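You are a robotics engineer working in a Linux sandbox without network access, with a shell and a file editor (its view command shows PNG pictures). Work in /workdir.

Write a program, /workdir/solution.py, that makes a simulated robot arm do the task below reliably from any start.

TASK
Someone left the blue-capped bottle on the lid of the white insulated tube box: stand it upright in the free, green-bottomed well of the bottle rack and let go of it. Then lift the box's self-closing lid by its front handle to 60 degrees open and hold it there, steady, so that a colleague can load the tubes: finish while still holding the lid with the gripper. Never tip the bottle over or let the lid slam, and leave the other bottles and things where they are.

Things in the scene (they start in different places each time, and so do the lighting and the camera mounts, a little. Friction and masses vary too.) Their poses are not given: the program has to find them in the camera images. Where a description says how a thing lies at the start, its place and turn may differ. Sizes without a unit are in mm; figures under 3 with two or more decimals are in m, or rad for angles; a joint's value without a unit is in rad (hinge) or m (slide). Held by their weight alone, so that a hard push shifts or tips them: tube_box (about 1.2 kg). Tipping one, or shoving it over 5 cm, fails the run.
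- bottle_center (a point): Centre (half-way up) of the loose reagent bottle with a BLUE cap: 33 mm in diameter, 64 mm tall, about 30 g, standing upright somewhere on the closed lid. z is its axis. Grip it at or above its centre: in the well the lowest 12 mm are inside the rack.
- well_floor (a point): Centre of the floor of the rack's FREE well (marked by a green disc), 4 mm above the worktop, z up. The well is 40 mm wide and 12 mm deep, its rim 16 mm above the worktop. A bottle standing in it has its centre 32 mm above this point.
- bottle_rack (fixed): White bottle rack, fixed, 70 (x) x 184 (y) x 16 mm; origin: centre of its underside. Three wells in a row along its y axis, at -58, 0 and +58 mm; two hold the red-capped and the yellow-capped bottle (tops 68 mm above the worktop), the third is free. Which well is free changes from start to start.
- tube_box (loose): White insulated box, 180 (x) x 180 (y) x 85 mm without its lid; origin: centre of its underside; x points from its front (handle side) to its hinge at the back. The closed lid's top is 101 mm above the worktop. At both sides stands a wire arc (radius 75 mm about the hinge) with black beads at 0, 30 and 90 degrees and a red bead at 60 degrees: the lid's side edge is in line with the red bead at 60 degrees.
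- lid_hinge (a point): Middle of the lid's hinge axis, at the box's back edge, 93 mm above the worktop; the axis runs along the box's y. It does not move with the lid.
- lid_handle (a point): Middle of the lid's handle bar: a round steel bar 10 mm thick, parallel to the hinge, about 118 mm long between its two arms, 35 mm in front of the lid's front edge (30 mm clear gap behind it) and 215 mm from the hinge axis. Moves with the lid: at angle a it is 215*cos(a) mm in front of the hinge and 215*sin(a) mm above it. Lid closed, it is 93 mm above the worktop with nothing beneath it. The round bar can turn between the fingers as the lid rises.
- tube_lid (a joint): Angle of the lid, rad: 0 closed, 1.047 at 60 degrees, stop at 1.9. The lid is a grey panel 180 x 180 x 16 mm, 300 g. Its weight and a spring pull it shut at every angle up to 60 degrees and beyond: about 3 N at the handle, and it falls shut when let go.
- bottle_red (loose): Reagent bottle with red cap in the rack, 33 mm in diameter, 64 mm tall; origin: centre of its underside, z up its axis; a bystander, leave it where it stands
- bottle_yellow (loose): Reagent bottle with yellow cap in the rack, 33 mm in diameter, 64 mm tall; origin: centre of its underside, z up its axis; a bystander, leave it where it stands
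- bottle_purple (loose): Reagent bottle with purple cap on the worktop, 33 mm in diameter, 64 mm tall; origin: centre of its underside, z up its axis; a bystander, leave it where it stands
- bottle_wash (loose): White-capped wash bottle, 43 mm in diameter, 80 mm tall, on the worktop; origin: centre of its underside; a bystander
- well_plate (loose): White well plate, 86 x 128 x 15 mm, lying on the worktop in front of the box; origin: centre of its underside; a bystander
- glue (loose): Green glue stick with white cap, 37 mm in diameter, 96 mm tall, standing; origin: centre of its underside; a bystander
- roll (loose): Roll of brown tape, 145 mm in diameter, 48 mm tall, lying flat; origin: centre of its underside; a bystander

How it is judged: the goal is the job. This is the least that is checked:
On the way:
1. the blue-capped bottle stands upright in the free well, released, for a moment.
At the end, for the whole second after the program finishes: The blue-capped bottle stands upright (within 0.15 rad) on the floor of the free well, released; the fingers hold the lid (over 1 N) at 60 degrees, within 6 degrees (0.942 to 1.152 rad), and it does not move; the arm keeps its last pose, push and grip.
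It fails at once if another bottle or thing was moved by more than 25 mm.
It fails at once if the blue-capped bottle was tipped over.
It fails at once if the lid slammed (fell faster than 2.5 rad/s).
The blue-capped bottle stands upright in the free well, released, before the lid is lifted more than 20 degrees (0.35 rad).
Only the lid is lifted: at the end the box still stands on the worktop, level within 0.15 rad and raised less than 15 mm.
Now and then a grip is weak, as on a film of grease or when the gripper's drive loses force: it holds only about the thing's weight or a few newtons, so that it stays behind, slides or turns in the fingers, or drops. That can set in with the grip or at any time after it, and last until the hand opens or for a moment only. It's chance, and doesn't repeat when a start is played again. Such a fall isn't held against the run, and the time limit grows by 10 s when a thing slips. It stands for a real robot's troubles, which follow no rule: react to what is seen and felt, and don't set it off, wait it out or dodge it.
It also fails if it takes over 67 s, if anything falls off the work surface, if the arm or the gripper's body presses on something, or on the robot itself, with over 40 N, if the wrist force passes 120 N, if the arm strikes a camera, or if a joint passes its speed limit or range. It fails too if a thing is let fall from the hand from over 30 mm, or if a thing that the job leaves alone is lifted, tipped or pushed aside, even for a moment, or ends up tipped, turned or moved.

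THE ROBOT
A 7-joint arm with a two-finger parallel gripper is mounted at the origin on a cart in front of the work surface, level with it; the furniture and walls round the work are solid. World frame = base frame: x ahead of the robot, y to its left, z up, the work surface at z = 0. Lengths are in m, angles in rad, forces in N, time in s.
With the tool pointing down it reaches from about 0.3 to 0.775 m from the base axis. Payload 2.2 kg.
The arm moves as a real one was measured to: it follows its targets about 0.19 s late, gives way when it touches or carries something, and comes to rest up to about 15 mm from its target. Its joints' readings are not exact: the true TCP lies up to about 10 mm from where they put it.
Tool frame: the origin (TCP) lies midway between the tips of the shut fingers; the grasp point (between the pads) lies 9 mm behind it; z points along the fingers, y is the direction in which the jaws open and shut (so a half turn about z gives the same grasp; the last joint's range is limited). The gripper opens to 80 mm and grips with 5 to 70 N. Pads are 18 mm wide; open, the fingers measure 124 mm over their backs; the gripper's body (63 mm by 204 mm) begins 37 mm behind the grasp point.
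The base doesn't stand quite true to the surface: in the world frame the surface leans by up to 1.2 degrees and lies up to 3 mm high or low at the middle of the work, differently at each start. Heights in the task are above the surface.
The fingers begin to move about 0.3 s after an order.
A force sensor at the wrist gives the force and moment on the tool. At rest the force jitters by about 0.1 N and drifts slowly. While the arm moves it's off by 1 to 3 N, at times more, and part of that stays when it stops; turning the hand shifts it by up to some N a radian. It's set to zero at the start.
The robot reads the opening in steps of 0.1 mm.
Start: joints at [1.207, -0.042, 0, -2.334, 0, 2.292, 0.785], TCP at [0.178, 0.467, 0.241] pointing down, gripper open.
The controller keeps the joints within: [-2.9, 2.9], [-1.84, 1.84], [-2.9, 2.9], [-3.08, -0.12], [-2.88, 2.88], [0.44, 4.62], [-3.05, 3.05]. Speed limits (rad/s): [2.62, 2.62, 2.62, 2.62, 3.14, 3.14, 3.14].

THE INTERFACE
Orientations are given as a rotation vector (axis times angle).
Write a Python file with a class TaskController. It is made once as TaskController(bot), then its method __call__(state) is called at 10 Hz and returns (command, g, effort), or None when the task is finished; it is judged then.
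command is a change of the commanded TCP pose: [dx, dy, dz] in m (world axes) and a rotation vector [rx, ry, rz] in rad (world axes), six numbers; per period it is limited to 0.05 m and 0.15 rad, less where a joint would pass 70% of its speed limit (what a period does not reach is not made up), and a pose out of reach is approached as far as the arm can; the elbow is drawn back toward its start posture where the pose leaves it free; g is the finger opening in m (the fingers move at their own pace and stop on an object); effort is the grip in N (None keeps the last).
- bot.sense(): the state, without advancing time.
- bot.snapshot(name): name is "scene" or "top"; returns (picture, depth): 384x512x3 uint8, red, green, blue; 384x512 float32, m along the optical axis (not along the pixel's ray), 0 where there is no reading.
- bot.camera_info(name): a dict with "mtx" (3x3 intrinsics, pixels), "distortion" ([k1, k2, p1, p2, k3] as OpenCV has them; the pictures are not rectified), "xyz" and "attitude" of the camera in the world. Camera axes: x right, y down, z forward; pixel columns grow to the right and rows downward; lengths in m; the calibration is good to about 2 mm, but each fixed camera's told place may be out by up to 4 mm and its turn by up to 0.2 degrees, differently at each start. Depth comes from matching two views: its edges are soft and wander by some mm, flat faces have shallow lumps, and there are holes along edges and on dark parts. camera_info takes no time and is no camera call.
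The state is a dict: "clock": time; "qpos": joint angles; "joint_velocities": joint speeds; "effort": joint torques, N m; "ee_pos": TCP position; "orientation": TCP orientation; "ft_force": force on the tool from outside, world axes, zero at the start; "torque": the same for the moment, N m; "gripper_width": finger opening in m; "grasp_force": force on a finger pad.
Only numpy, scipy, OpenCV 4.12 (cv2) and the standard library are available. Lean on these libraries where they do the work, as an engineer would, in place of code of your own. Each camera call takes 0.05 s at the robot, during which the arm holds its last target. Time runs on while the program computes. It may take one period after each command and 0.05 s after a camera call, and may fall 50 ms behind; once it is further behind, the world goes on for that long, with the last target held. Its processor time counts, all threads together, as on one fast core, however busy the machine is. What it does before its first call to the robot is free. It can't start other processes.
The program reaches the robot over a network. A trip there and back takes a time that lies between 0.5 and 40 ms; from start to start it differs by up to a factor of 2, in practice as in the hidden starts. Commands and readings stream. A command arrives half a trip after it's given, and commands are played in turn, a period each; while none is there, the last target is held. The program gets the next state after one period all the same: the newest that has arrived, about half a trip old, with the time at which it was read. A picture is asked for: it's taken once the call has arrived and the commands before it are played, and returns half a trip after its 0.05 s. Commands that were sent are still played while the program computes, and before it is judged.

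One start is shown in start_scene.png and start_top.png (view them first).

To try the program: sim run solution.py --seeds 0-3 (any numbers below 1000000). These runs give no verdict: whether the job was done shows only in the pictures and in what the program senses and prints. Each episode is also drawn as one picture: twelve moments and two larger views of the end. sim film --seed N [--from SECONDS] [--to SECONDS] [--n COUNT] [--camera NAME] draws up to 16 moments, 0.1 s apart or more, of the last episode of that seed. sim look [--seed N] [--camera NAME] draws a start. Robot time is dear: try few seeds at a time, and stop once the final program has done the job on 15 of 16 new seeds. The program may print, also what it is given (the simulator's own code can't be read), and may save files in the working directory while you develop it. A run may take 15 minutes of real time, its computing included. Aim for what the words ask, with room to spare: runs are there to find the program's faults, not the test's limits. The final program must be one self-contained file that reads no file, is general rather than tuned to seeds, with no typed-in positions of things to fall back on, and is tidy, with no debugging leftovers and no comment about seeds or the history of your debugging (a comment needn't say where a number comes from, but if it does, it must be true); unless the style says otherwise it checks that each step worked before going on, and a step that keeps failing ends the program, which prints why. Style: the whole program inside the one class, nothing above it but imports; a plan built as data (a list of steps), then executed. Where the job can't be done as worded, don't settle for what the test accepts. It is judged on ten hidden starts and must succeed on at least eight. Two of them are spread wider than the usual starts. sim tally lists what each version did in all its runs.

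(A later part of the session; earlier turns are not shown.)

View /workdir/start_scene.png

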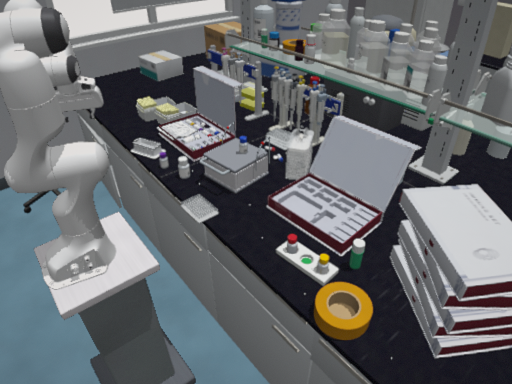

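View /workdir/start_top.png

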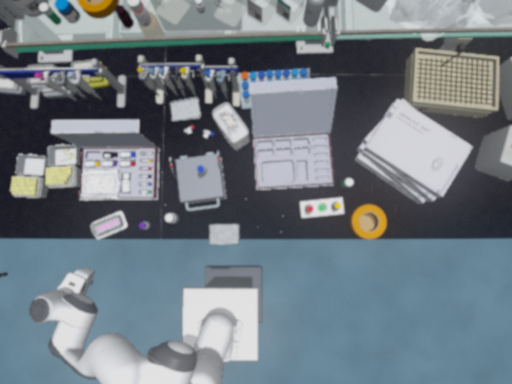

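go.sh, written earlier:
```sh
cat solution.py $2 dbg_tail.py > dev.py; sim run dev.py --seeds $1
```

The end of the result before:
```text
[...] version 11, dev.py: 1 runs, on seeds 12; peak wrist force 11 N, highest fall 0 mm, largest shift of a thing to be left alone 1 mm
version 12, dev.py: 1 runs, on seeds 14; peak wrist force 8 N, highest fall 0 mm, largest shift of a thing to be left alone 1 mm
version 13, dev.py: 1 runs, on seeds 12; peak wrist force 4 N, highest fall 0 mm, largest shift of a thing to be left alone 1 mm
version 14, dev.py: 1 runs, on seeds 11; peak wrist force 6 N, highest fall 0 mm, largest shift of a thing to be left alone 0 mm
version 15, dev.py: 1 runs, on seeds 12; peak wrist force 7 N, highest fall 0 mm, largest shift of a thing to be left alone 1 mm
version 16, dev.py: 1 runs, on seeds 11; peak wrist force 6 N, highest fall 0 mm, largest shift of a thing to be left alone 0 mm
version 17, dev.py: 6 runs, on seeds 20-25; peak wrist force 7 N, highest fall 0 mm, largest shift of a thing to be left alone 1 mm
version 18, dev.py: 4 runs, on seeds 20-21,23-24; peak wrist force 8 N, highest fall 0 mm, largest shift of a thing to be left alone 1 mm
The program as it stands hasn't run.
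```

```bash
cd /workdir && sed -n 286,515p solution.py; awk 'length>120' solution.py | wc -l; python3 -m pyflakes solution.py 2>&1 | head
```

View /workdir/pics/g.png

```text
            column, row = np.round(pixel).astype(int)
            heights = self.top.cloud[row - 1:row + 2, column - 1:column + 2, 2]
            if tint[row, column] - self.other_blue[row, column] > 70 and np.isfinite(heights).any():
                self.cap = self.measure_standing_cap(self.top.at_height(pixel, np.nanmax(heights)))
                if self.cap is not None:
                    return None
        self.require(False, "the bottle is not seen standing upright within reach")

    def reach_over_bottle(self):
        above = np.r_[self.cap[:2], self.TRAVEL_HEIGHT]
        yield from self.travel(above, self.facing_camera(above))
        yield from self.find_hand()

    def put_bottle_back(self):
        """Stands a badly held bottle where it was taken from and lets go, for a fresh grip."""
        if np.linalg.norm((self.goal_pos - self.cap)[:2]) > 0.02:
            yield from self.reach_over_bottle()
        else:
            self.reverse()
        if self.holds_bottle():
            standing = self.cap + self.held[2] * self.UP
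            if self.tcp[2] > standing[2] + 0.025:
                yield from self.move(standing + 0.02 * self.UP, self.clear_attitude(standing))
            yield from self.press_down(standing[2] - 0.008)
        yield from self.let_go(self.BOTTLE_OPENING)
        self.scene.capture(2)
        cap = self.cap_standing_at(self.cap, 0.018)
        self.require(cap is not None, "the bottle does not stand where it was")
        self.cap = cap

    def grip_bottle(self):
        grip = self.cap + (self.TIP_HEIGHT - self.CAP_HEIGHT) * self.UP
        self.effort = self.BOTTLE_EFFORT
        yield from self.approach(grip, self.clear_attitude(grip))
        yield from self.close()
        self.require(self.holds_bottle(), "the fingers missed the bottle")
        self.held = self.tool.inv().apply(self.cap - self.tcp) * [1, 0, 1]  # the cap, in the tool frame
        self.first_grip, self.grip_changed, self.misses = self.state, False, 0

    def lift_bottle(self):
        """Lifts straight up, slowly at first, so that a bottle that slides has not far to fall."""
        self.reverse()
        slow = self.move(self.goal_pos + 0.02 * self.UP, speed=0.03)
        fast = self.move(np.r_[self.goal_pos[:2], self.TRAVEL_HEIGHT])
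        for command in chain(slow, fast):
            yield command
            self.feel_grip()
            self.require(not self.grip_changed, "the grip on the bottle gave way")

    def carry_bottle(self):
        for command in self.travel(*self.aiming_pose()):
            yield command
            self.feel_grip()
            self.require(self.holds_bottle(), "the bottle was lost")

    def aim_at_well(self):
        """Just over the well, measures where the held cap really is."""
        yield from self.move(*self.aiming_pose())
        yield from self.find_hand()
        self.require(self.holds_bottle(), "the bottle was lost", "find bottle")
        expected = self.tcp + self.tool.apply(self.held)
        cap = self.scene.locate_cap(self.BLUE, expected)
        self.require(cap is not None, "the cap is not seen in the hand")
        if (cap - expected) @ self.scene.away(expected) < -0.003:  # it has slid down
            cap = self.scene.plumb(cap, expected)
            self.held[2] += expected[2] - cap[2]
        self.shift_hand((cap - expected) * [1, 1, 0])

    def seat_bottle(self):
        seated_cap = self.well + self.CAP_HEIGHT * self.UP
        attitude = self.clear_attitude(seated_cap + self.held[2] * self.UP)
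        seated = seated_cap + attitude.apply(self.SEARCH[self.misses] - self.held)
        yield from self.move(seated + 0.024 * self.UP, attitude)
        yield from self.settle(0.0008, 2.0)
        yield from self.press_down(seated[2] - 0.006)
        self.feel_grip()
        self.require(self.holds_bottle(), "the bottle was lost", "find bottle")
        self.scene.capture(1)
        cap = self.scene.locate_cap(self.BLUE, seated_cap)
        looks_high = cap is not None and (cap - seated_cap) @ self.scene.away(cap) > 0.008
        if looks_high or self.tcp[2] - seated[2] > 0.006:
            self.held[2] = self.tcp[2] - self.WELL_RIM - self.CAP_HEIGHT
            self.misses += 1
            self.reverse()
            may_have_turned = self.grip_changed or self.state["grasp_force"] < 0.93 * self.effort
            raise self.StepFailed("the bottle landed on the well's rim",
                                  "put bottle back" if may_have_turned else None)

    def release_bottle(self):
        yield from self.let_go(self.BOTTLE_OPENING)
        self.scene.capture(2)
        self.require(self.bottle_is_racked(), "the bottle is not seen standing in the well")

    # ---- Steps with the lid ----

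    def reach_over_lid(self):
        above = self.touch_point() + 0.09 * self.UP
        self.opening, self.effort = self.BAR_OPENING, self.BAR_EFFORT
        yield from self.travel(above, self.facing_camera(above))
        yield from self.find_hand()
        self.track_box()

    def touch_lid(self):
        """Feels the lid's height, since the pads are short and the camera is least sure of distance."""
        spot = self.touch_point()
        yield from self.move(spot + 0.008 * self.UP, self.attitude(self.box_yaw))
        yield from self.rest()
        touched = yield from self.press_down(spot[2] - 0.01)
        self.require(touched, "the lid is not felt")
        sight = spot - self.scene.pos
        self.shift_hand(sight * (spot[2] - self.tcp[2]) / sight[2])
        yield from self.move(self.goal_pos + 0.025 * self.UP)

    def grip_handle(self):
        attitude = self.attitude(self.box_yaw, self.HANDLE_TILT)
        yield from self.approach(self.handle(0) + self.BAR_DEPTH * attitude.apply(self.UP), attitude)
        self.rest_force = self.force
        yield from self.close()
        gripped = 0.006 < self.state["gripper_width"] < 0.014
        if not gripped:
            yield from self.let_go(self.BAR_OPENING)
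        self.require(gripped, "the fingers missed the handle")

    def lift_lid(self):
        self.reverse()
        self.first_hinge, self.tcp_from_bar = self.hinge, self.tcp - self.handle(0)
        for period, share in enumerate(self.ramp(5.5)):
            yield from self.guide_lid(share * (self.OPEN_ANGLE + self.LID_LEAD), period)

    def set_lid_angle(self):
        """Trims the angle, then checks that the lid is held still there."""
        for period in range(40):
            short = self.OPEN_ANGLE - self.lid_angle()
            yield from self.guide_lid(self.lid_goal + 0.15 * short, period)
            if abs(short) < np.radians(0.5):
                break
        yield from self.wait(0.6)
        self.track_box()
        before = self.lid_angle()
        yield from self.wait(0.4)
        self.require(self.holds_lid(), "the handle slipped", "reach over lid")
        self.require(abs(self.lid_angle() - before) < np.radians(0.3), "the lid is still moving")
        self.require(abs(self.lid_angle() - self.OPEN_ANGLE) < np.radians(2.5), "the lid is off its angle")

    def guide_lid(self, angle, period):
        """One period along the handle's arc.

        The box slides easily, so the hand gives way to level forces, but leans against any slide seen.
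        """
        if period % 5 == 0:
            self.track_box()
        slide, force = self.hinge - self.first_hinge, self.force - self.rest_force
        wanted = self.box_turn.apply([self.PULL_SLANT * force[2], 0, 0]) + self.SLIDE_STIFFNESS * slide
        self.tcp_from_bar += self.GIVE_RATE * (force - wanted) * [1, 1, 0]
        self.lid_goal = min(angle, np.radians(85))
        self.goal_pos = self.handle(self.lid_goal) - slide + self.tcp_from_bar
        yield self.tick()
        self.require(self.holds_lid(), "the handle slipped", "reach over lid")

    # ---- Seeing ----

    def find_box(self):
        """The top camera's hinge, beads and blue cap. The box is a lid-high square by two red beads."""
        bead_z = self.HINGE_HEIGHT + self.ARC_RADIUS * np.sin(self.OPEN_ANGLE)
        bead_to_hinge = self.ARC_RADIUS * np.array([np.cos(self.OPEN_ANGLE), 0, -np.sin(self.OPEN_ANGLE)])

        def pose(left, right):
            yaw = np.arctan2(right[0] - left[0], left[1] - right[1])
            return (left + right) / 2 + Rotation.from_euler("z", yaw).apply(bead_to_hinge), yaw

        def lid_share(pair):
            return np.mean(abs(self.top.heights(self.lid_points(*pose(*pair))) - self.LID_TOP) < 0.012)

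        pairs = [(left, right) for left, right in permutations(self.top.spots(self.RED, bead_z), 2)
                 if abs(np.linalg.norm(left - right) - self.ARC_SPACING) < 0.012]
        best = max(pairs, key=lid_share, default=None)
        self.require(best and lid_share(best) > 0.7, "the box is not seen")
        beads = [self.top.locate(self.RED, bead) for bead in best]
        self.require(all(bead is not None for bead in beads), "a red bead is not seen")
        hinge, self.box_yaw = pose(*beads)
        caps = [cap for cap in self.top.spots(self.BLUE, self.LID_TOP + self.CAP_HEIGHT)
                if self.over_lid(cap, hinge)]
        self.require(caps, "no blue cap is seen on the lid")
        return hinge, beads, caps[0]

    def find_row(self):
        """The top camera's green disc, red cap and yellow cap: three in a row on a white plate."""
        cap_z = self.WELL_FLOOR + self.CAP_HEIGHT
        reds, yellows = self.top.spots(self.RED, cap_z), self.top.spots(self.YELLOW, cap_z)
        flanks = np.array([[[x, y, 0] for y in np.linspace(-0.08, 0.08, 9)] for x in (-0.027, 0.027)])
        rows = []
        for disc in self.top.spots(self.GREEN, self.WELL_FLOOR):
            nearby = [[cap for cap in caps if np.linalg.norm(cap - disc) < 0.15] for caps in (reds, yellows)]
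            for row in product([disc], *nearby):
                centre, yaw, offsets = self.fit_row(row)
                ideal = [[0, -self.WELL_PITCH], [0, 0], [0, self.WELL_PITCH]]
                if np.allclose(offsets[offsets[:, 1].argsort()], ideal, atol=0.01):
                    points = centre + flanks @ Rotation.from_euler("z", yaw).as_matrix().T
                    rows.append((self.top.sample(self.top.rgb.min(axis=2), points).mean(), row))
        self.require(rows, "the rack with its free well is not seen")
        return max(rows, key=lambda entry: entry[0])[1]

    def fit_row(self, row):
        """The centre and yaw of the rack's top through three wells, and their places on it."""
        points = np.array(row) * [1, 1, 0] + self.WELL_RIM * self.UP
        centre = points.mean(axis=0)
        along = np.linalg.svd(points - centre)[2][0]
        yaw = np.arctan2(-along[0], along[1])
        return centre, yaw, Rotation.from_euler("z", -yaw).apply(points - centre)[:, :2]

    def place_box(self, hinge, beads, cap):
        """Carries the top camera's box over to the scene camera by the beads and the cap."""
        heights = self.scene.heights(self.lid_points(hinge, self.box_yaw)) - self.LID_TOP
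        on_lid = abs(heights) < 0.01
        self.require(on_lid.mean() > 0.3, "the scene camera does not see the lid")
        rise = np.median(heights[on_lid]) * self.UP
        pairs = [(self.locate_cap_from_top(self.BLUE, cap), self.scene.locate_cap(self.BLUE, cap + rise))]
        pairs += [(bead, self.scene.locate(self.RED, bead + rise)) for bead in beads]
        shifts = self.shifts(pairs)
        self.require(shifts, "the box is not seen by both cameras")
        self.shift = np.median(shifts, axis=0)  # from the top camera's places to the scene camera's
        self.hinge = hinge + self.shift + rise
        self.bead = min(beads, key=lambda bead: np.linalg.norm(bead - self.top.pos))

    def place_well(self, row):
        """Carries the top camera's well over to the scene camera by the caps, then the rack's edges."""
        pairs = [(self.locate_cap_from_top(hue, cap), self.scene.locate_cap(hue, cap))
                 for hue, cap in zip((self.RED, self.YELLOW), row[1:])]
        shift = np.median([self.shift, *self.shifts(pairs)], axis=0)
        centre, yaw, offsets = self.fit_row(row)
0
```

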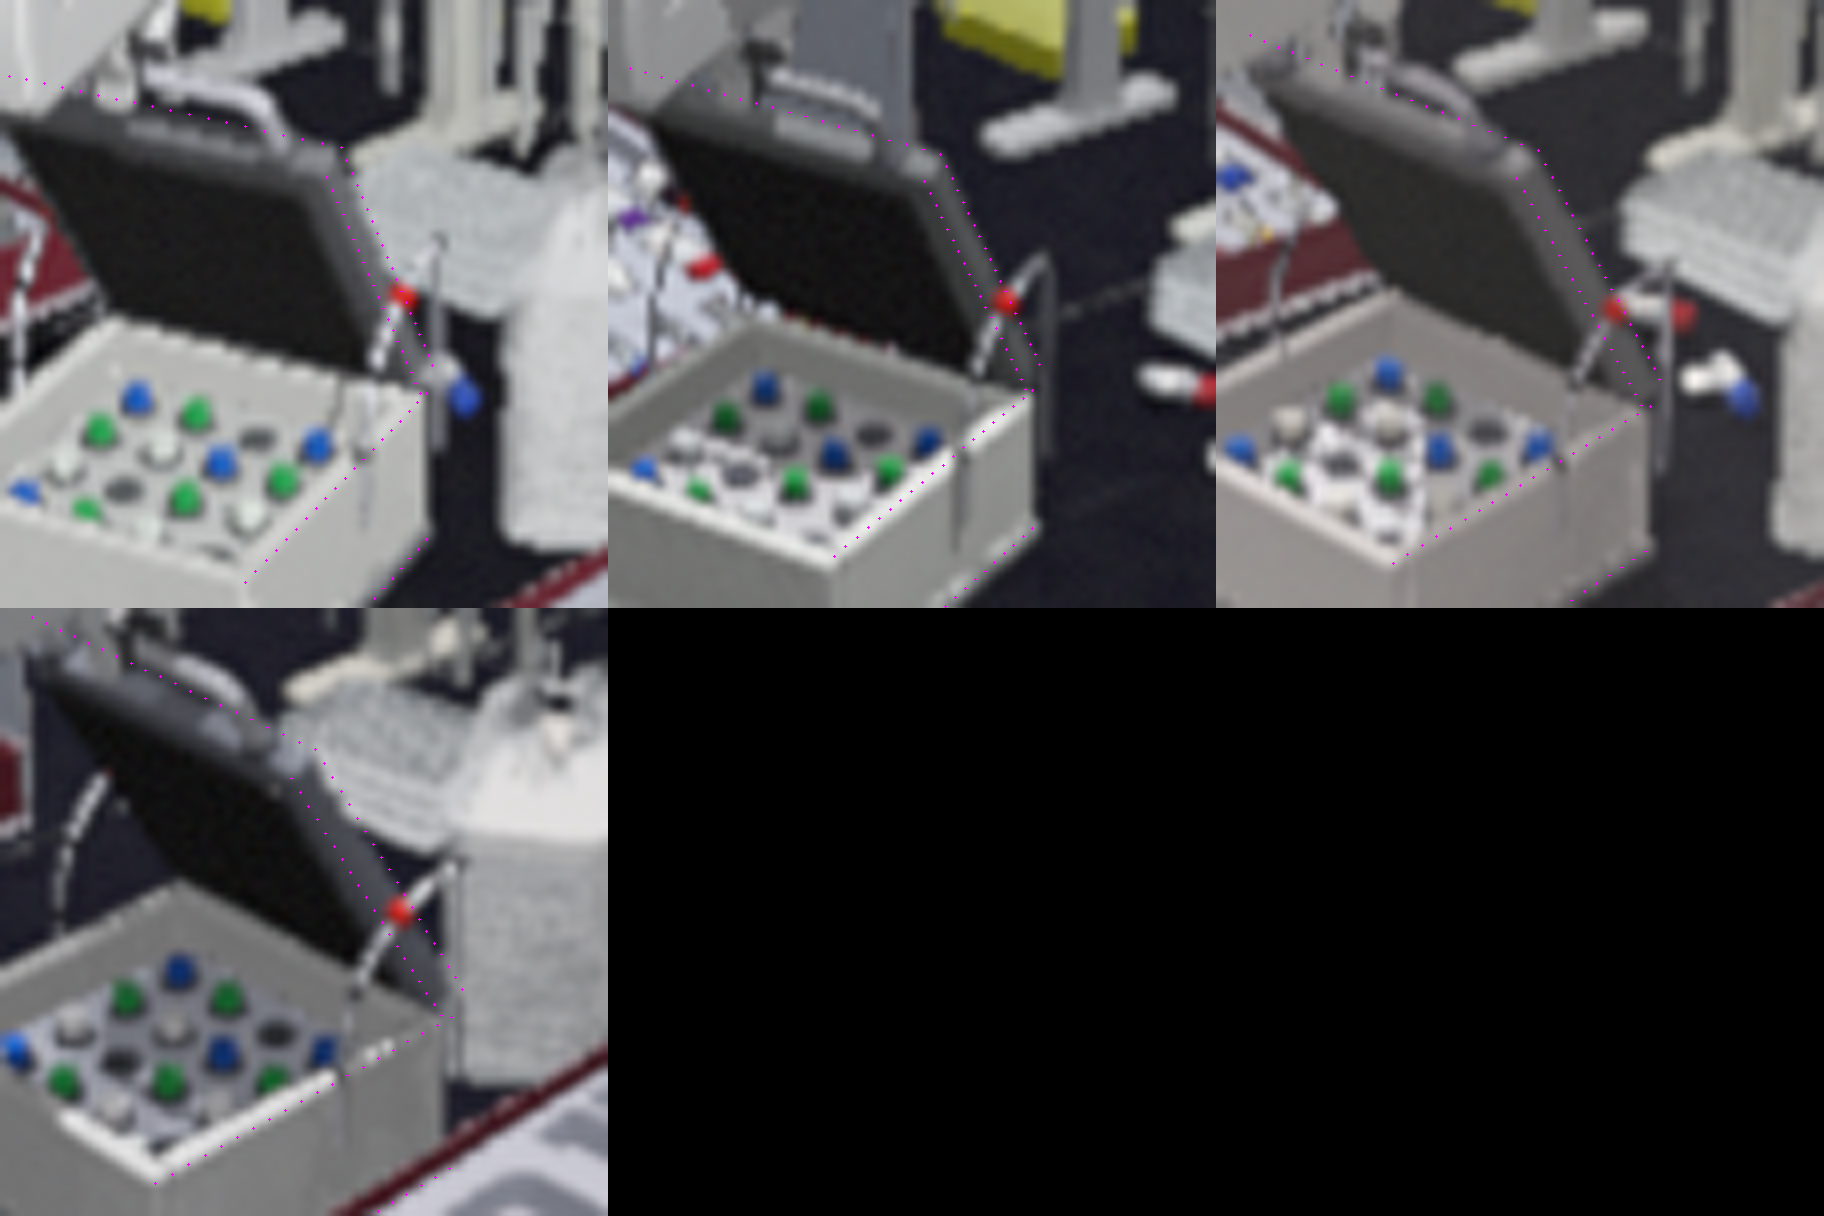

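```bash
cd /workdir && sim run solution.py --seeds 100-103
```

```text
seed 100: ran (45.28 s)
  peaks (forces smoothed over 0.04 s; joint_speed as a share of its limit): {'wrist_N': 7.39, 'joint_speed': 0.31}
  printed:
    Done: the bottle is racked and the lid is held at 60 degrees.
seed 101: ran (53.93 s)
  peaks (forces smoothed over 0.04 s; joint_speed as a share of its limit): {'wrist_N': 7.57, 'joint_speed': 0.28}
  printed:
    8.9 s: 'lift bottle' failed: the grip on the bottle gave way.
    Done: the bottle is racked and the lid is held at 60 degrees.
seed 102: ran (45.22 s, 0.07 s of it while the program computed)
  peaks (forces smoothed over 0.04 s; joint_speed as a share of its limit): {'wrist_N': 6.49, 'joint_speed': 0.29}
  printed:
    Done: the bottle is racked and the lid is held at 60 degrees.
seed 103: ran (46.48 s)
  peaks (forces smoothed over 0.04 s; joint_speed as a share of its limit): {'wrist_N': 6.79, 'joint_speed': 0.29}
  printed:
    Done: the bottle is racked and the lid is held at 60 degrees.
seed 100 drawn, picture: /workdir/pics/film_48_100.png
seed 101 drawn, picture: /workdir/pics/film_48_101.png
seed 102 drawn, picture: /workdir/pics/film_48_102.png
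seed 103 drawn, picture: /workdir/pics/film_48_103.png
4 run
```

View /workdir/pics/film_48_101.png

View /workdir/pics/film_48_100.png

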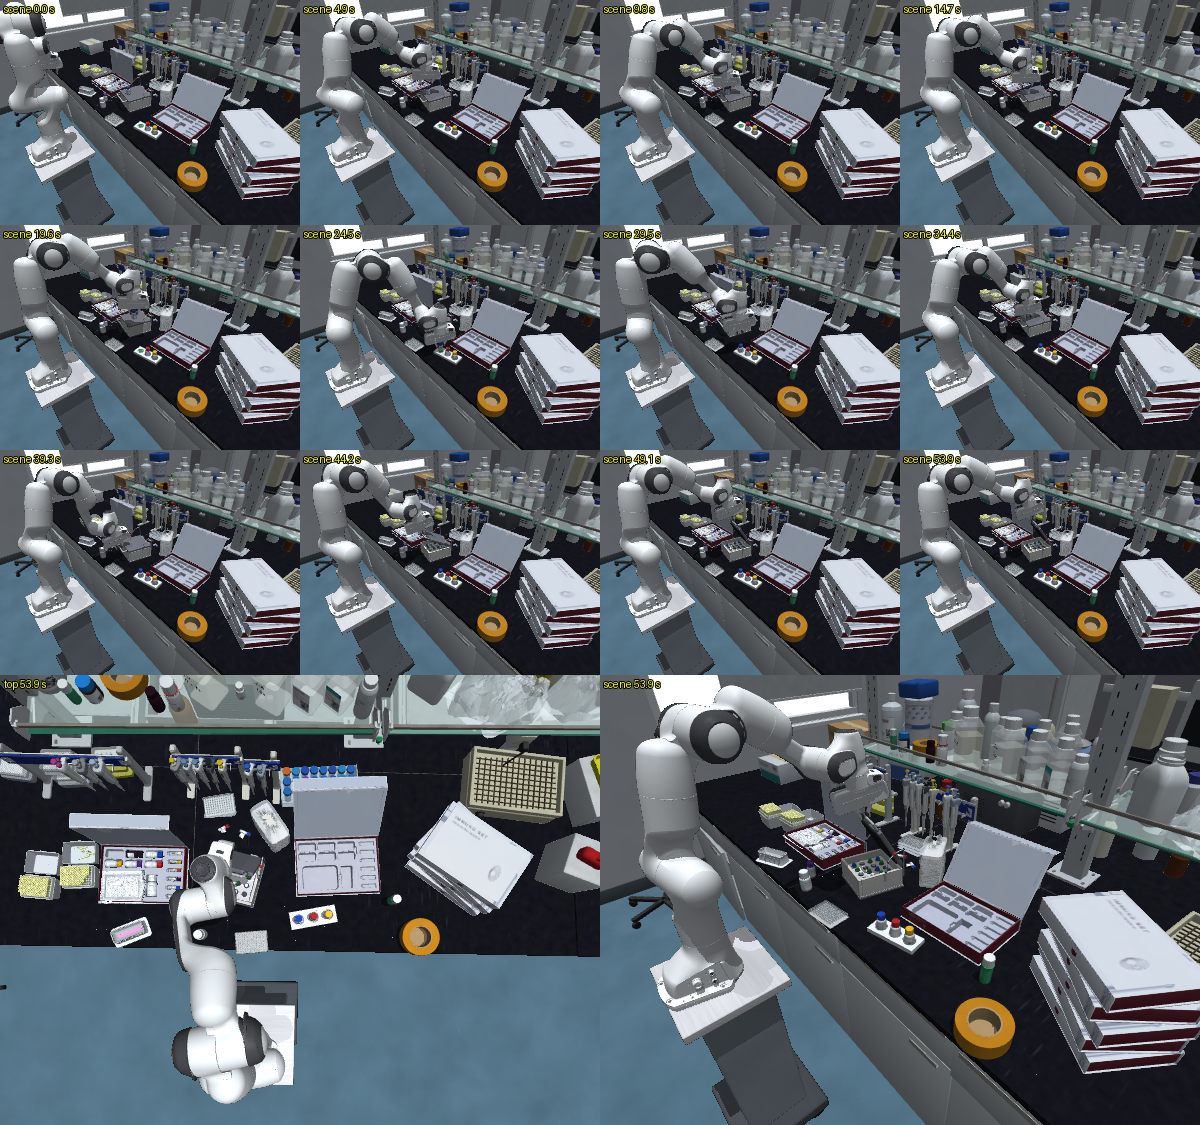

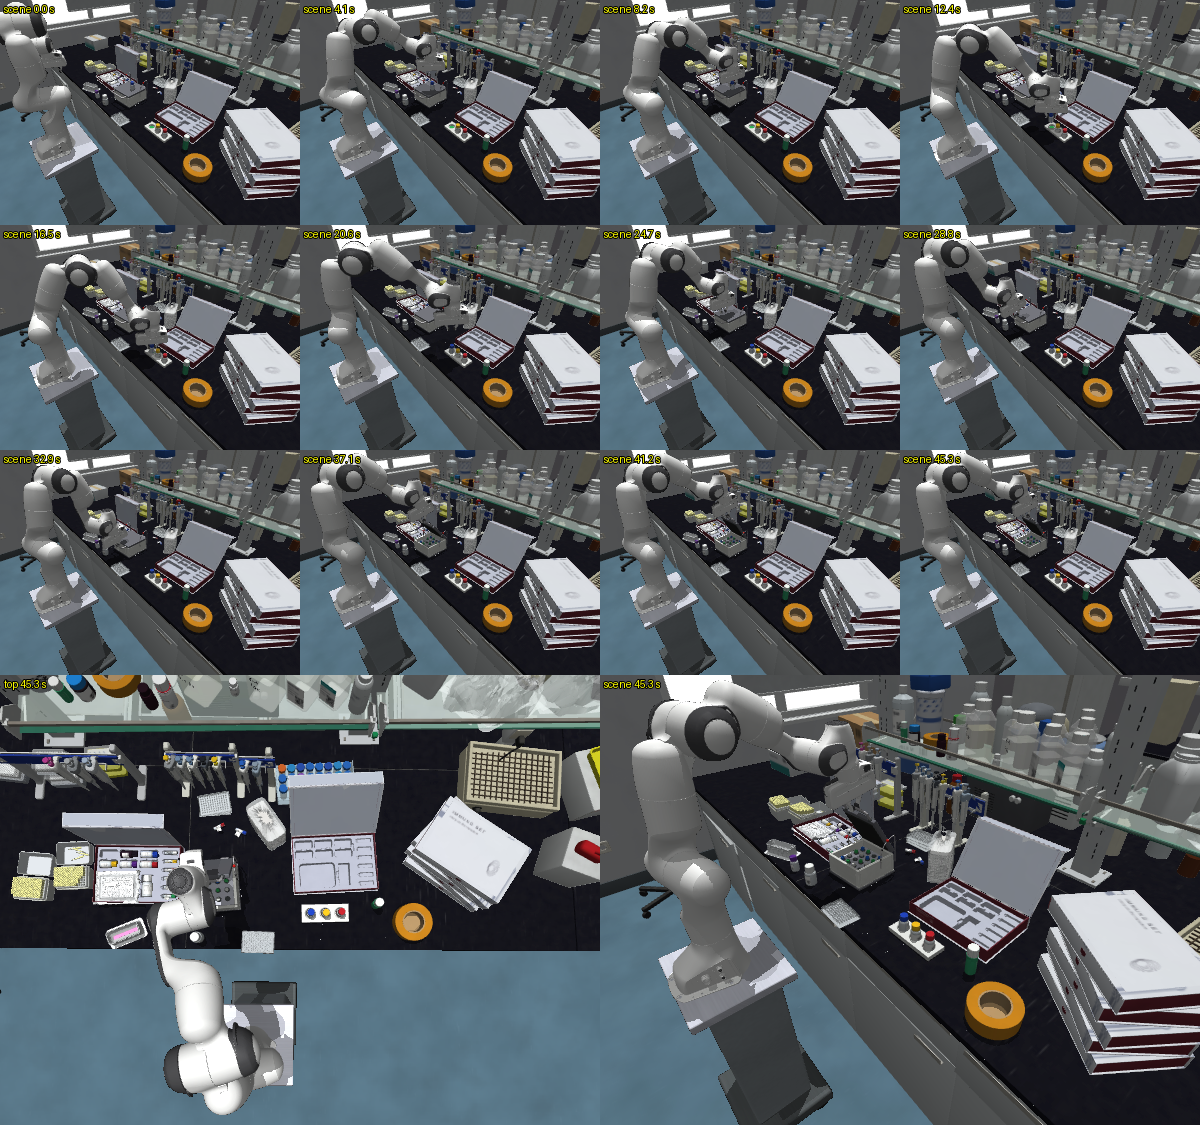

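```bash
cd /workdir && sim run solution.py --seeds 104-107
```

```text
seed 104: ran (45.93 s)
  peaks (forces smoothed over 0.04 s; joint_speed as a share of its limit): {'wrist_N': 7.0, 'joint_speed': 0.33}
  printed:
    Done: the bottle is racked and the lid is held at 60 degrees.
seed 105: ran (46.03 s)
  peaks (forces smoothed over 0.04 s; joint_speed as a share of its limit): {'wrist_N': 6.93, 'joint_speed': 0.44}
  printed:
    Done: the bottle is racked and the lid is held at 60 degrees.
seed 106: ran (68.75 s, 0.05 s of it while the program computed)
  peaks (forces smoothed over 0.04 s; joint_speed as a share of its limit): {'wrist_N': 6.94, 'joint_speed': 0.29}
  printed:
    17.7 s: 'seat bottle' failed: the bottle landed on the well's rim.
    Done: the bottle is racked and the lid is held at 60 degrees.
seed 107: ran (45.82 s)
  peaks (forces smoothed over 0.04 s; joint_speed as a share of its limit): {'wrist_N': 7.02, 'joint_speed': 0.39}
  printed:
    Done: the bottle is racked and the lid is held at 60 degrees.
seed 104 drawn, picture: /workdir/pics/film_52_104.png
seed 105 drawn, picture: /workdir/pics/film_52_105.png
seed 106 drawn, picture: /workdir/pics/film_52_106.png
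seed 107 drawn, picture: /workdir/pics/film_52_107.png
4 run
```

```bash
cd /workdir && sim film --seed 106 --from 7 --to 19 --n 16; sim tally | tail -3
```

View /workdir/pics/film_52_106.png

```text
picture: /workdir/pics/part_2_106.png
version 17, dev.py: 6 runs, on seeds 20-25; peak wrist force 7 N, highest fall 0 mm, largest shift of a thing to be left alone 1 mm
version 18, dev.py: 4 runs, on seeds 20-21,23-24; peak wrist force 8 N, highest fall 0 mm, largest shift of a thing to be left alone 1 mm
version 19, solution.py as it stands: 8 runs, on seeds 100-107; peak wrist force 8 N, highest fall 0 mm, largest shift of a thing to be left alone 1 mm
```

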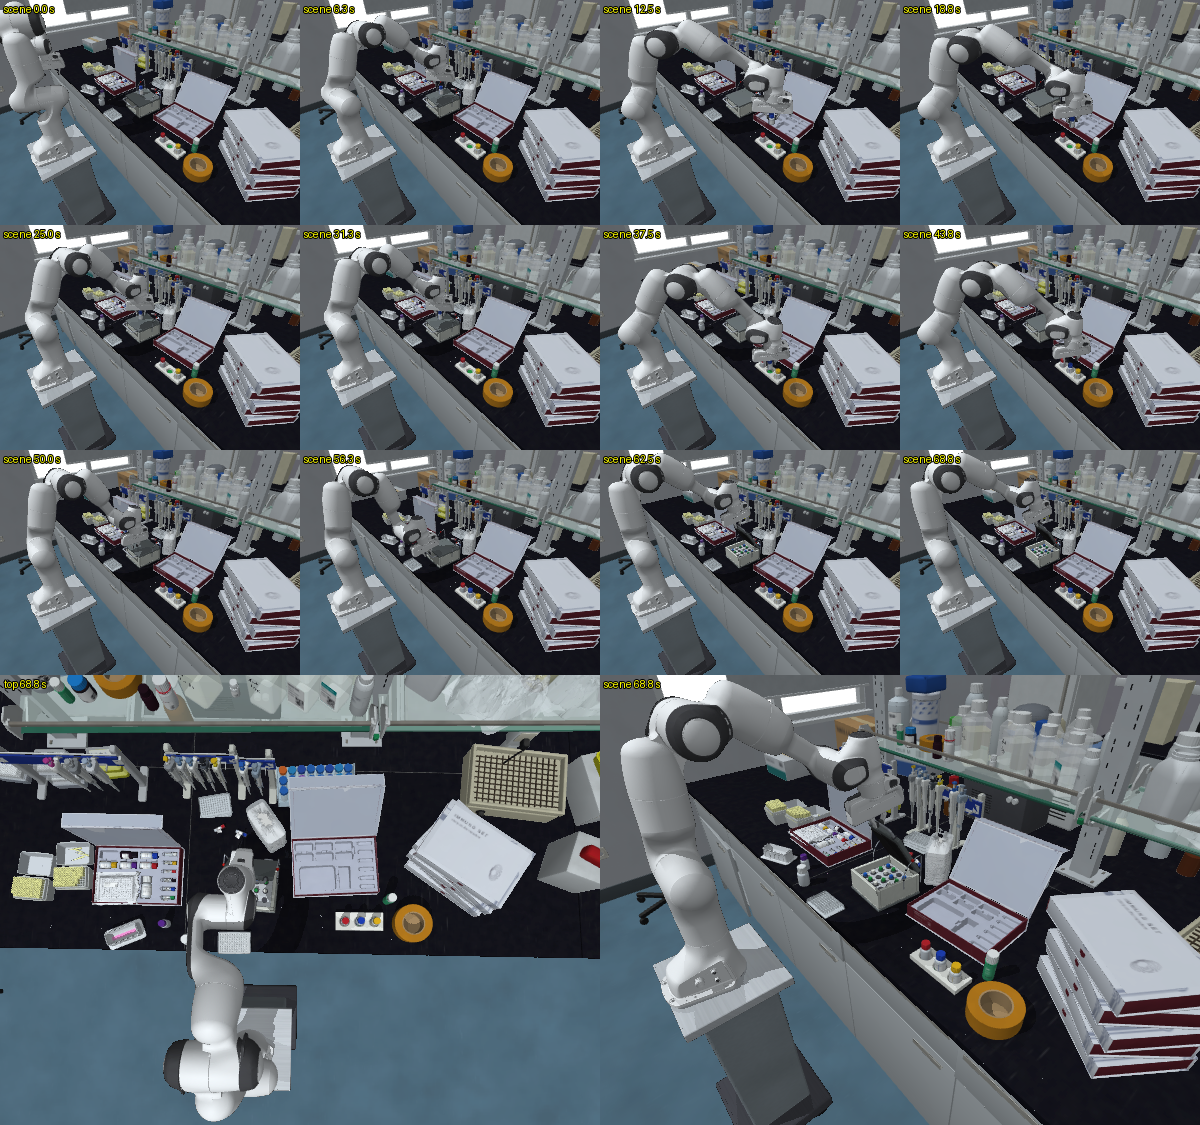

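```bash
cd /workdir && sh go.sh 106
```

View /workdir/pics/part_2_106.png

```text
seed 106: ran (46.88 s, 0.24 s of it while the program computed)
  peaks (forces smoothed over 0.04 s; joint_speed as a share of its limit): {'wrist_N': 6.72, 'joint_speed': 0.29}
  printed:
    1.2 key 361629 cap [625.9  31.8 156.9] hinge [704.7  -4.1  92.9] yaw -3.8 well [ 487.7 -411.6    4. ]
    10.5 held [ -0.   -0.  -24.6] w 30.9 offset [-1.2  6.8  2. ]
    18.8 resid [1.  3.7 0. ] cap-seat [ 0.2 -0.3 -0.9] turn 20
    29.3 touch corr [ 0.4  0.5 -0.4]
    45.4 angle 59.6 lead [-28.2  -0.3 -11.6] F [-0.6  0.1 -6.7] w 9.4 slide [-1.1  0.4  0. ] R 220.2
    Done: the bottle is racked and the lid is held at 60 degrees.
       mark score 0.82 cap-well [ 0.7 -1.3  0. ]
seed 106 drawn, picture: /workdir/pics/film_53_106.png
1 run
```

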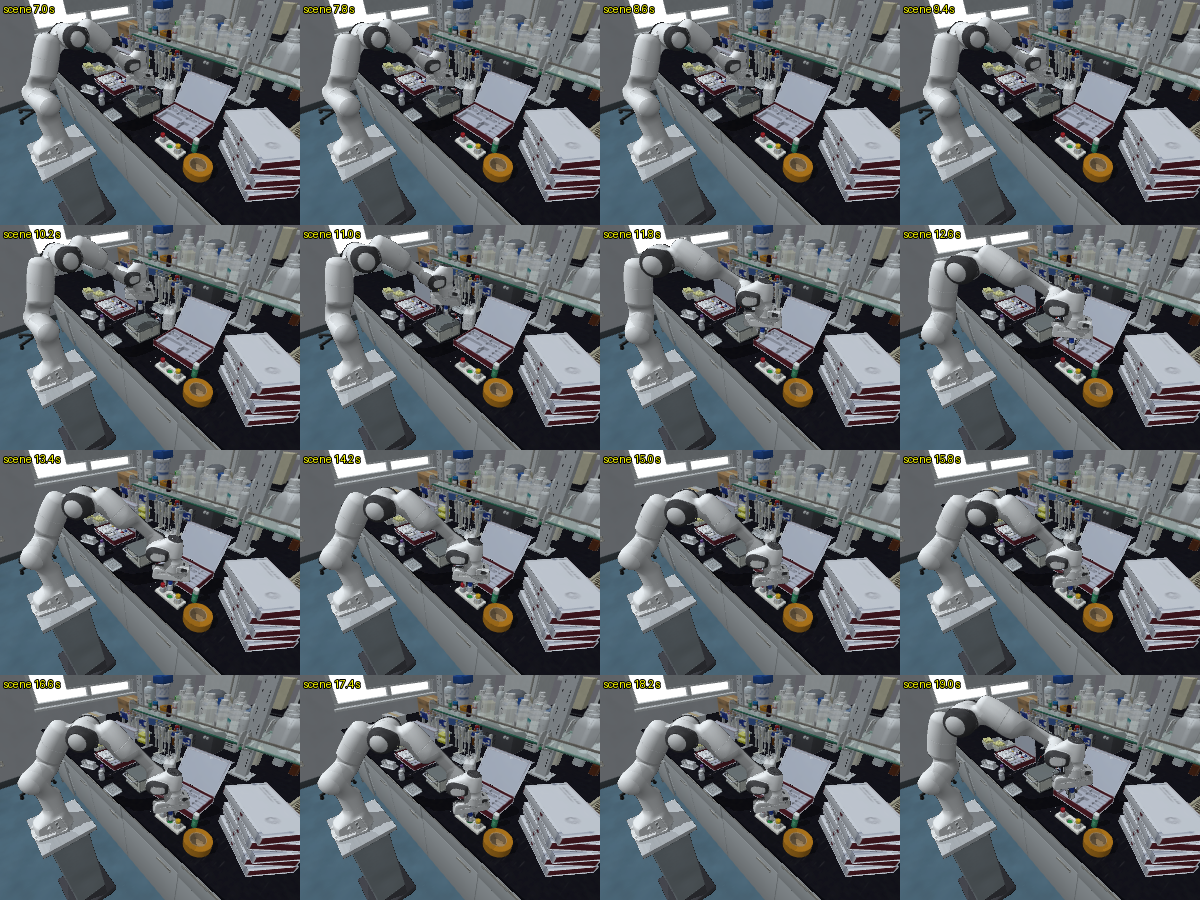

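```bash
cd /workdir && sim run solution.py --seeds 108-111
```

```text
seed 108: ran (48.5 s, 0.06 s of it while the program computed)
  peaks (forces smoothed over 0.04 s; joint_speed as a share of its limit): {'wrist_N': 6.7, 'joint_speed': 0.41}
  printed:
    Done: the bottle is racked and the lid is held at 60 degrees.
seed 109: ran (44.7 s, 0.07 s of it while the program computed)
  peaks (forces smoothed over 0.04 s; joint_speed as a share of its limit): {'wrist_N': 6.49, 'joint_speed': 0.32}
  printed:
    Done: the bottle is racked and the lid is held at 60 degrees.
seed 110: ran (45.01 s)
  peaks (forces smoothed over 0.04 s; joint_speed as a share of its limit): {'wrist_N': 6.87, 'joint_speed': 0.29}
  printed:
    Done: the bottle is racked and the lid is held at 60 degrees.
seed 111: ran (45.06 s, 0.13 s of it while the program computed)
  peaks (forces smoothed over 0.04 s; joint_speed as a share of its limit): {'wrist_N': 6.47, 'joint_speed': 0.4}
  printed:
    Done: the bottle is racked and the lid is held at 60 degrees.
seed 108 drawn, picture: /workdir/pics/film_57_108.png
seed 109 drawn, picture: /workdir/pics/film_57_109.png
seed 110 drawn, picture: /workdir/pics/film_57_110.png
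seed 111 drawn, picture: /workdir/pics/film_57_111.png
4 run
```

```bash
cd /workdir && sim run solution.py --seeds 112-115; sim tally | tail -4
```

```text
seed 112: ran (45.74 s, 0.12 s of it while the program computed)
  peaks (forces smoothed over 0.04 s; joint_speed as a share of its limit): {'wrist_N': 6.61, 'joint_speed': 0.24}
  printed:
    Done: the bottle is racked and the lid is held at 60 degrees.
seed 113: ran (45.58 s)
  peaks (forces smoothed over 0.04 s; joint_speed as a share of its limit): {'wrist_N': 7.06, 'joint_speed': 0.29}
  printed:
    Done: the bottle is racked and the lid is held at 60 degrees.
seed 114: ran (46.32 s)
  peaks (forces smoothed over 0.04 s; joint_speed as a share of its limit): {'wrist_N': 6.49, 'joint_speed': 0.32}
  printed:
    Done: the bottle is racked and the lid is held at 60 degrees.
seed 115: ran (45.38 s, 0.12 s of it while the program computed)
  peaks (forces smoothed over 0.04 s; joint_speed as a share of its limit): {'wrist_N': 7.08, 'joint_speed': 0.32}
  printed:
    Done: the bottle is racked and the lid is held at 59 degrees.
seed 112 drawn, picture: /workdir/pics/film_61_112.png
seed 113 drawn, picture: /workdir/pics/film_61_113.png
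seed 114 drawn, picture: /workdir/pics/film_61_114.png
seed 115 drawn, picture: /workdir/pics/film_61_115.png
4 run
version 16, dev.py: 1 runs, on seeds 11; peak wrist force 6 N, highest fall 0 mm, largest shift of a thing to be left alone 0 mm
version 17, dev.py: 6 runs, on seeds 20-25; peak wrist force 7 N, highest fall 0 mm, largest shift of a thing to be left alone 1 mm
version 18, dev.py: 5 runs, on seeds 20-21,23-24,106; peak wrist force 8 N, highest fall 0 mm, largest shift of a thing to be left alone 1 mm
version 19, solution.py as it stands: 16 runs, on seeds 100-115; peak wrist force 8 N, highest fall 0 mm, largest shift of a thing to be left alone 1 mm
```

```bash
cd /workdir && python3 -c "
import cv2,numpy as np
fs=[f'pics/film_{r}_{s}.png' for r,a in((48,100),(52,104),(57,108),(61,112)) for s in range(a,a+4)]
T=[]
for f in fs:
    im=cv2.imread(f)[750:1010,770:1030]; im=cv2.resize(im,(470,470),interpolation=cv2.INTER_CUBIC)
    cv2.putText(im,f[-7:-4],(5,25),0,0.9,(0,255,255),2);T.append(im)
cv2.imwrite('pics/ends.png',np.vstack([np.hstack(T[i:i+4]) for i in range(0,16,4)]))"
```

View /workdir/pics/ends.png

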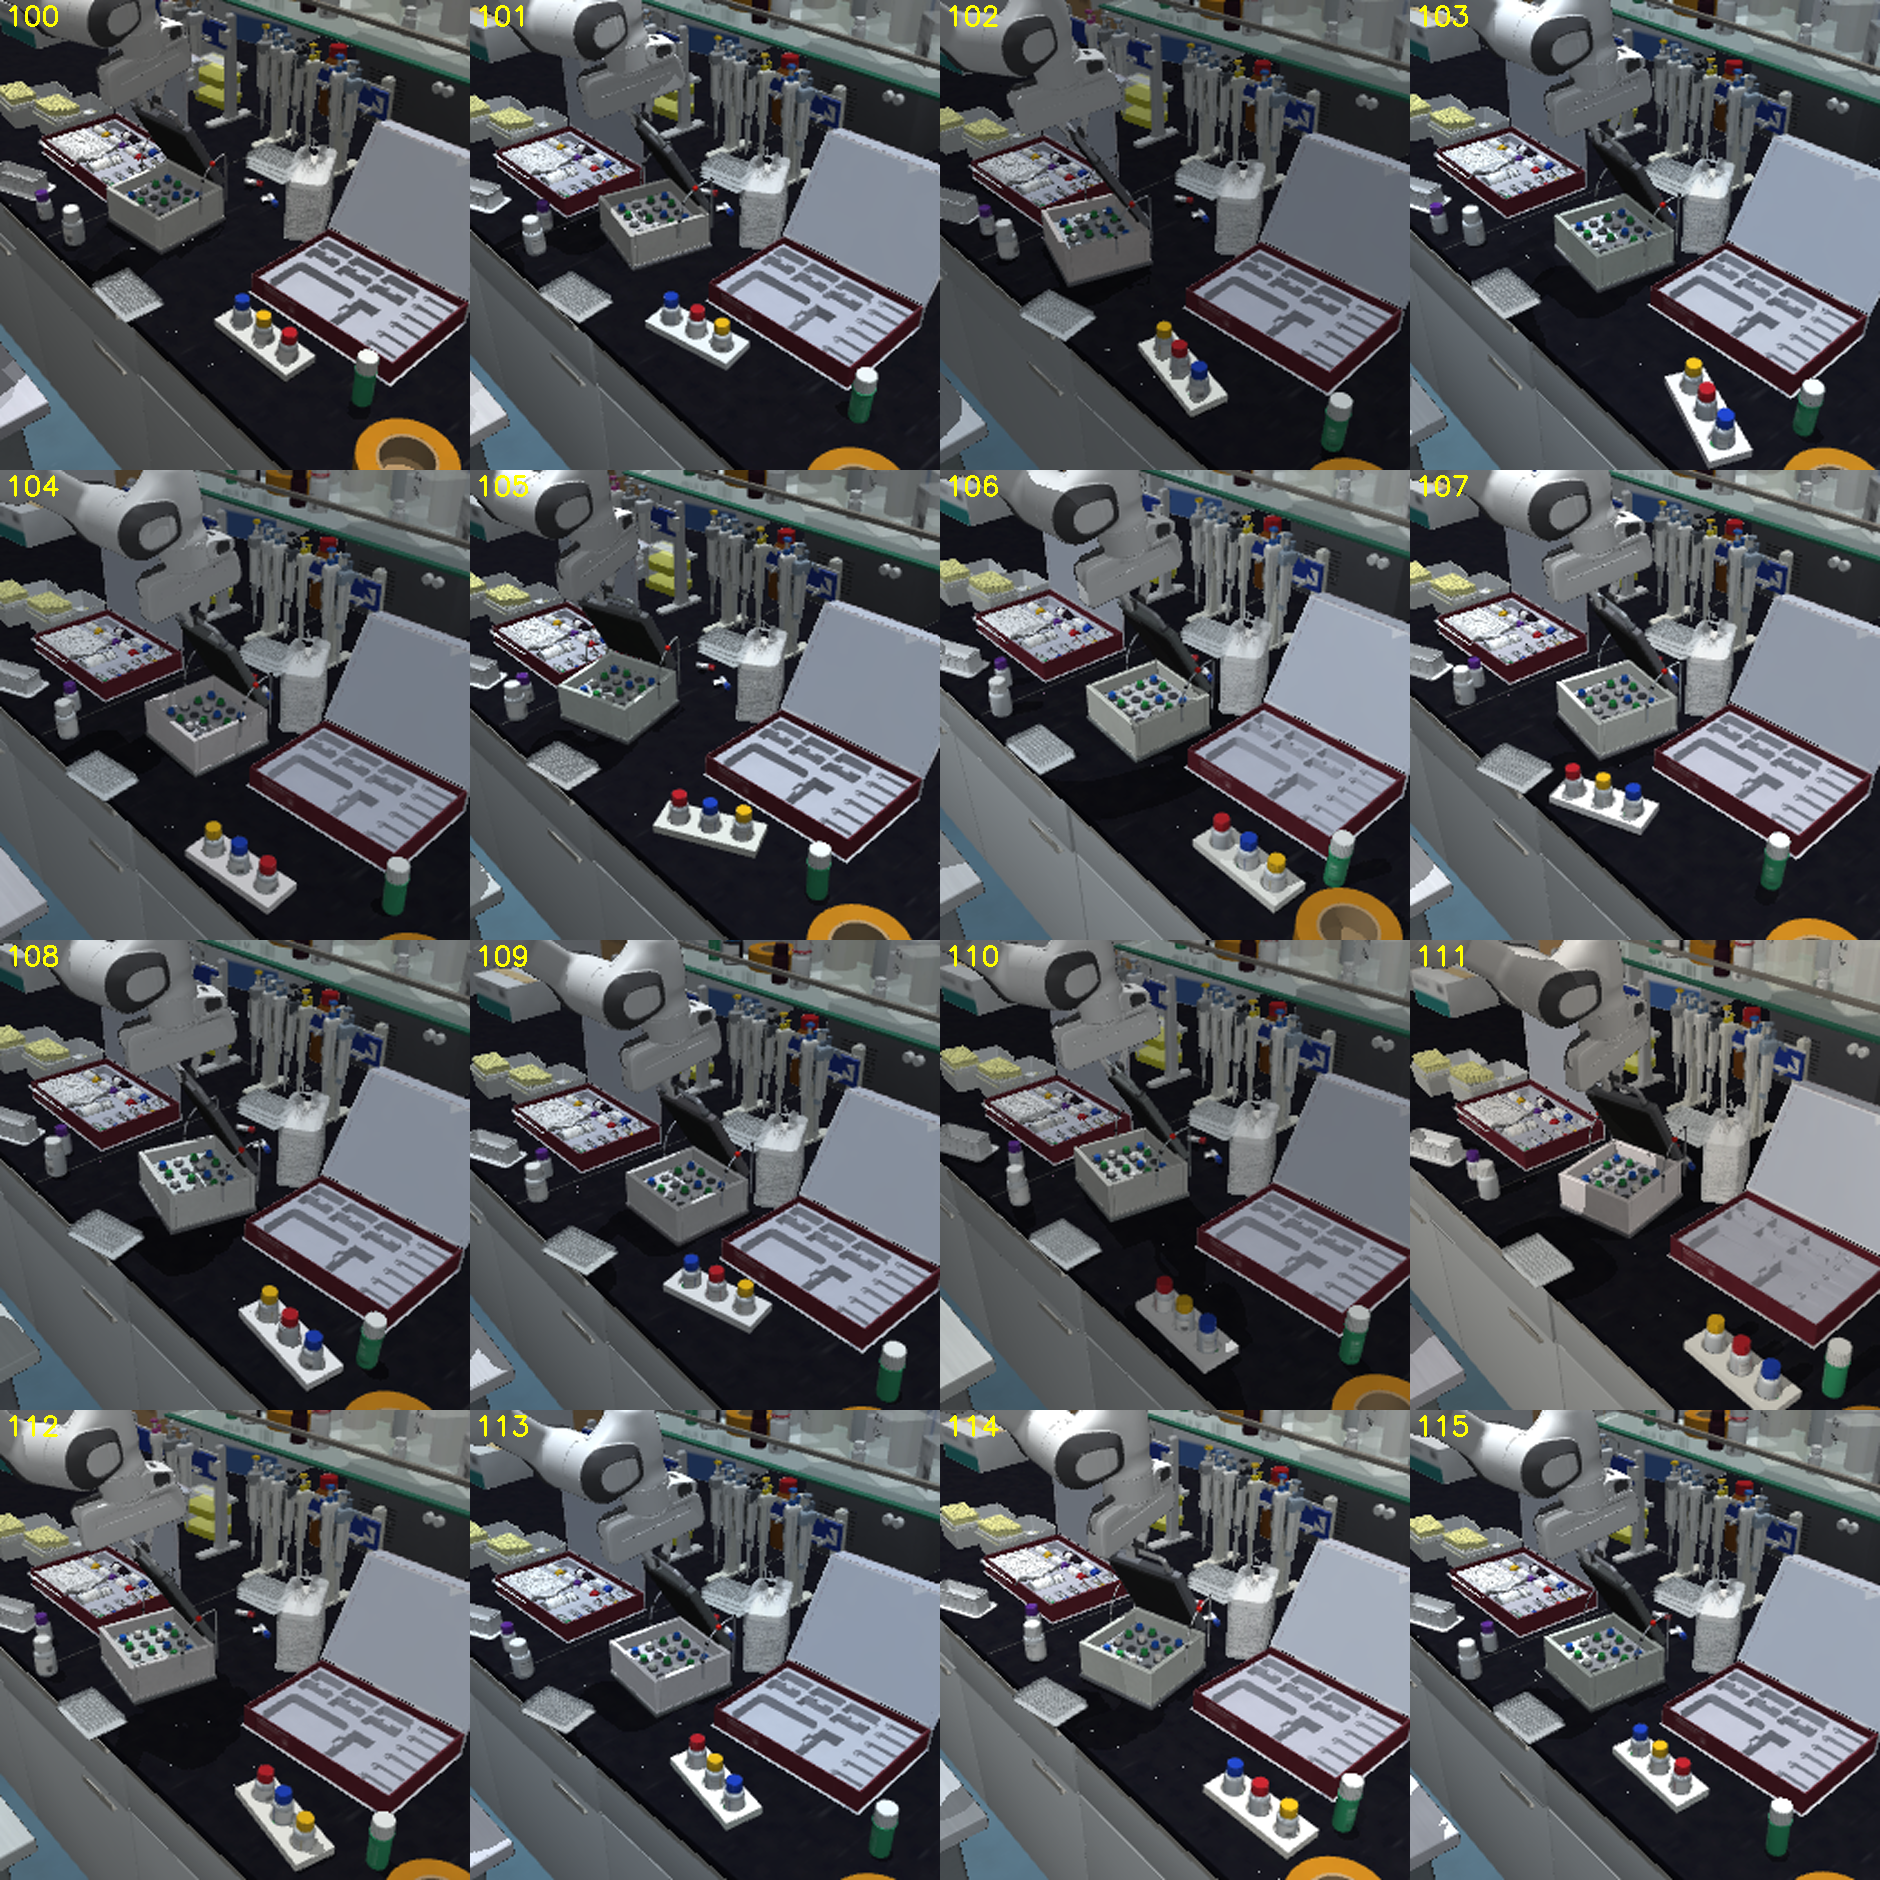

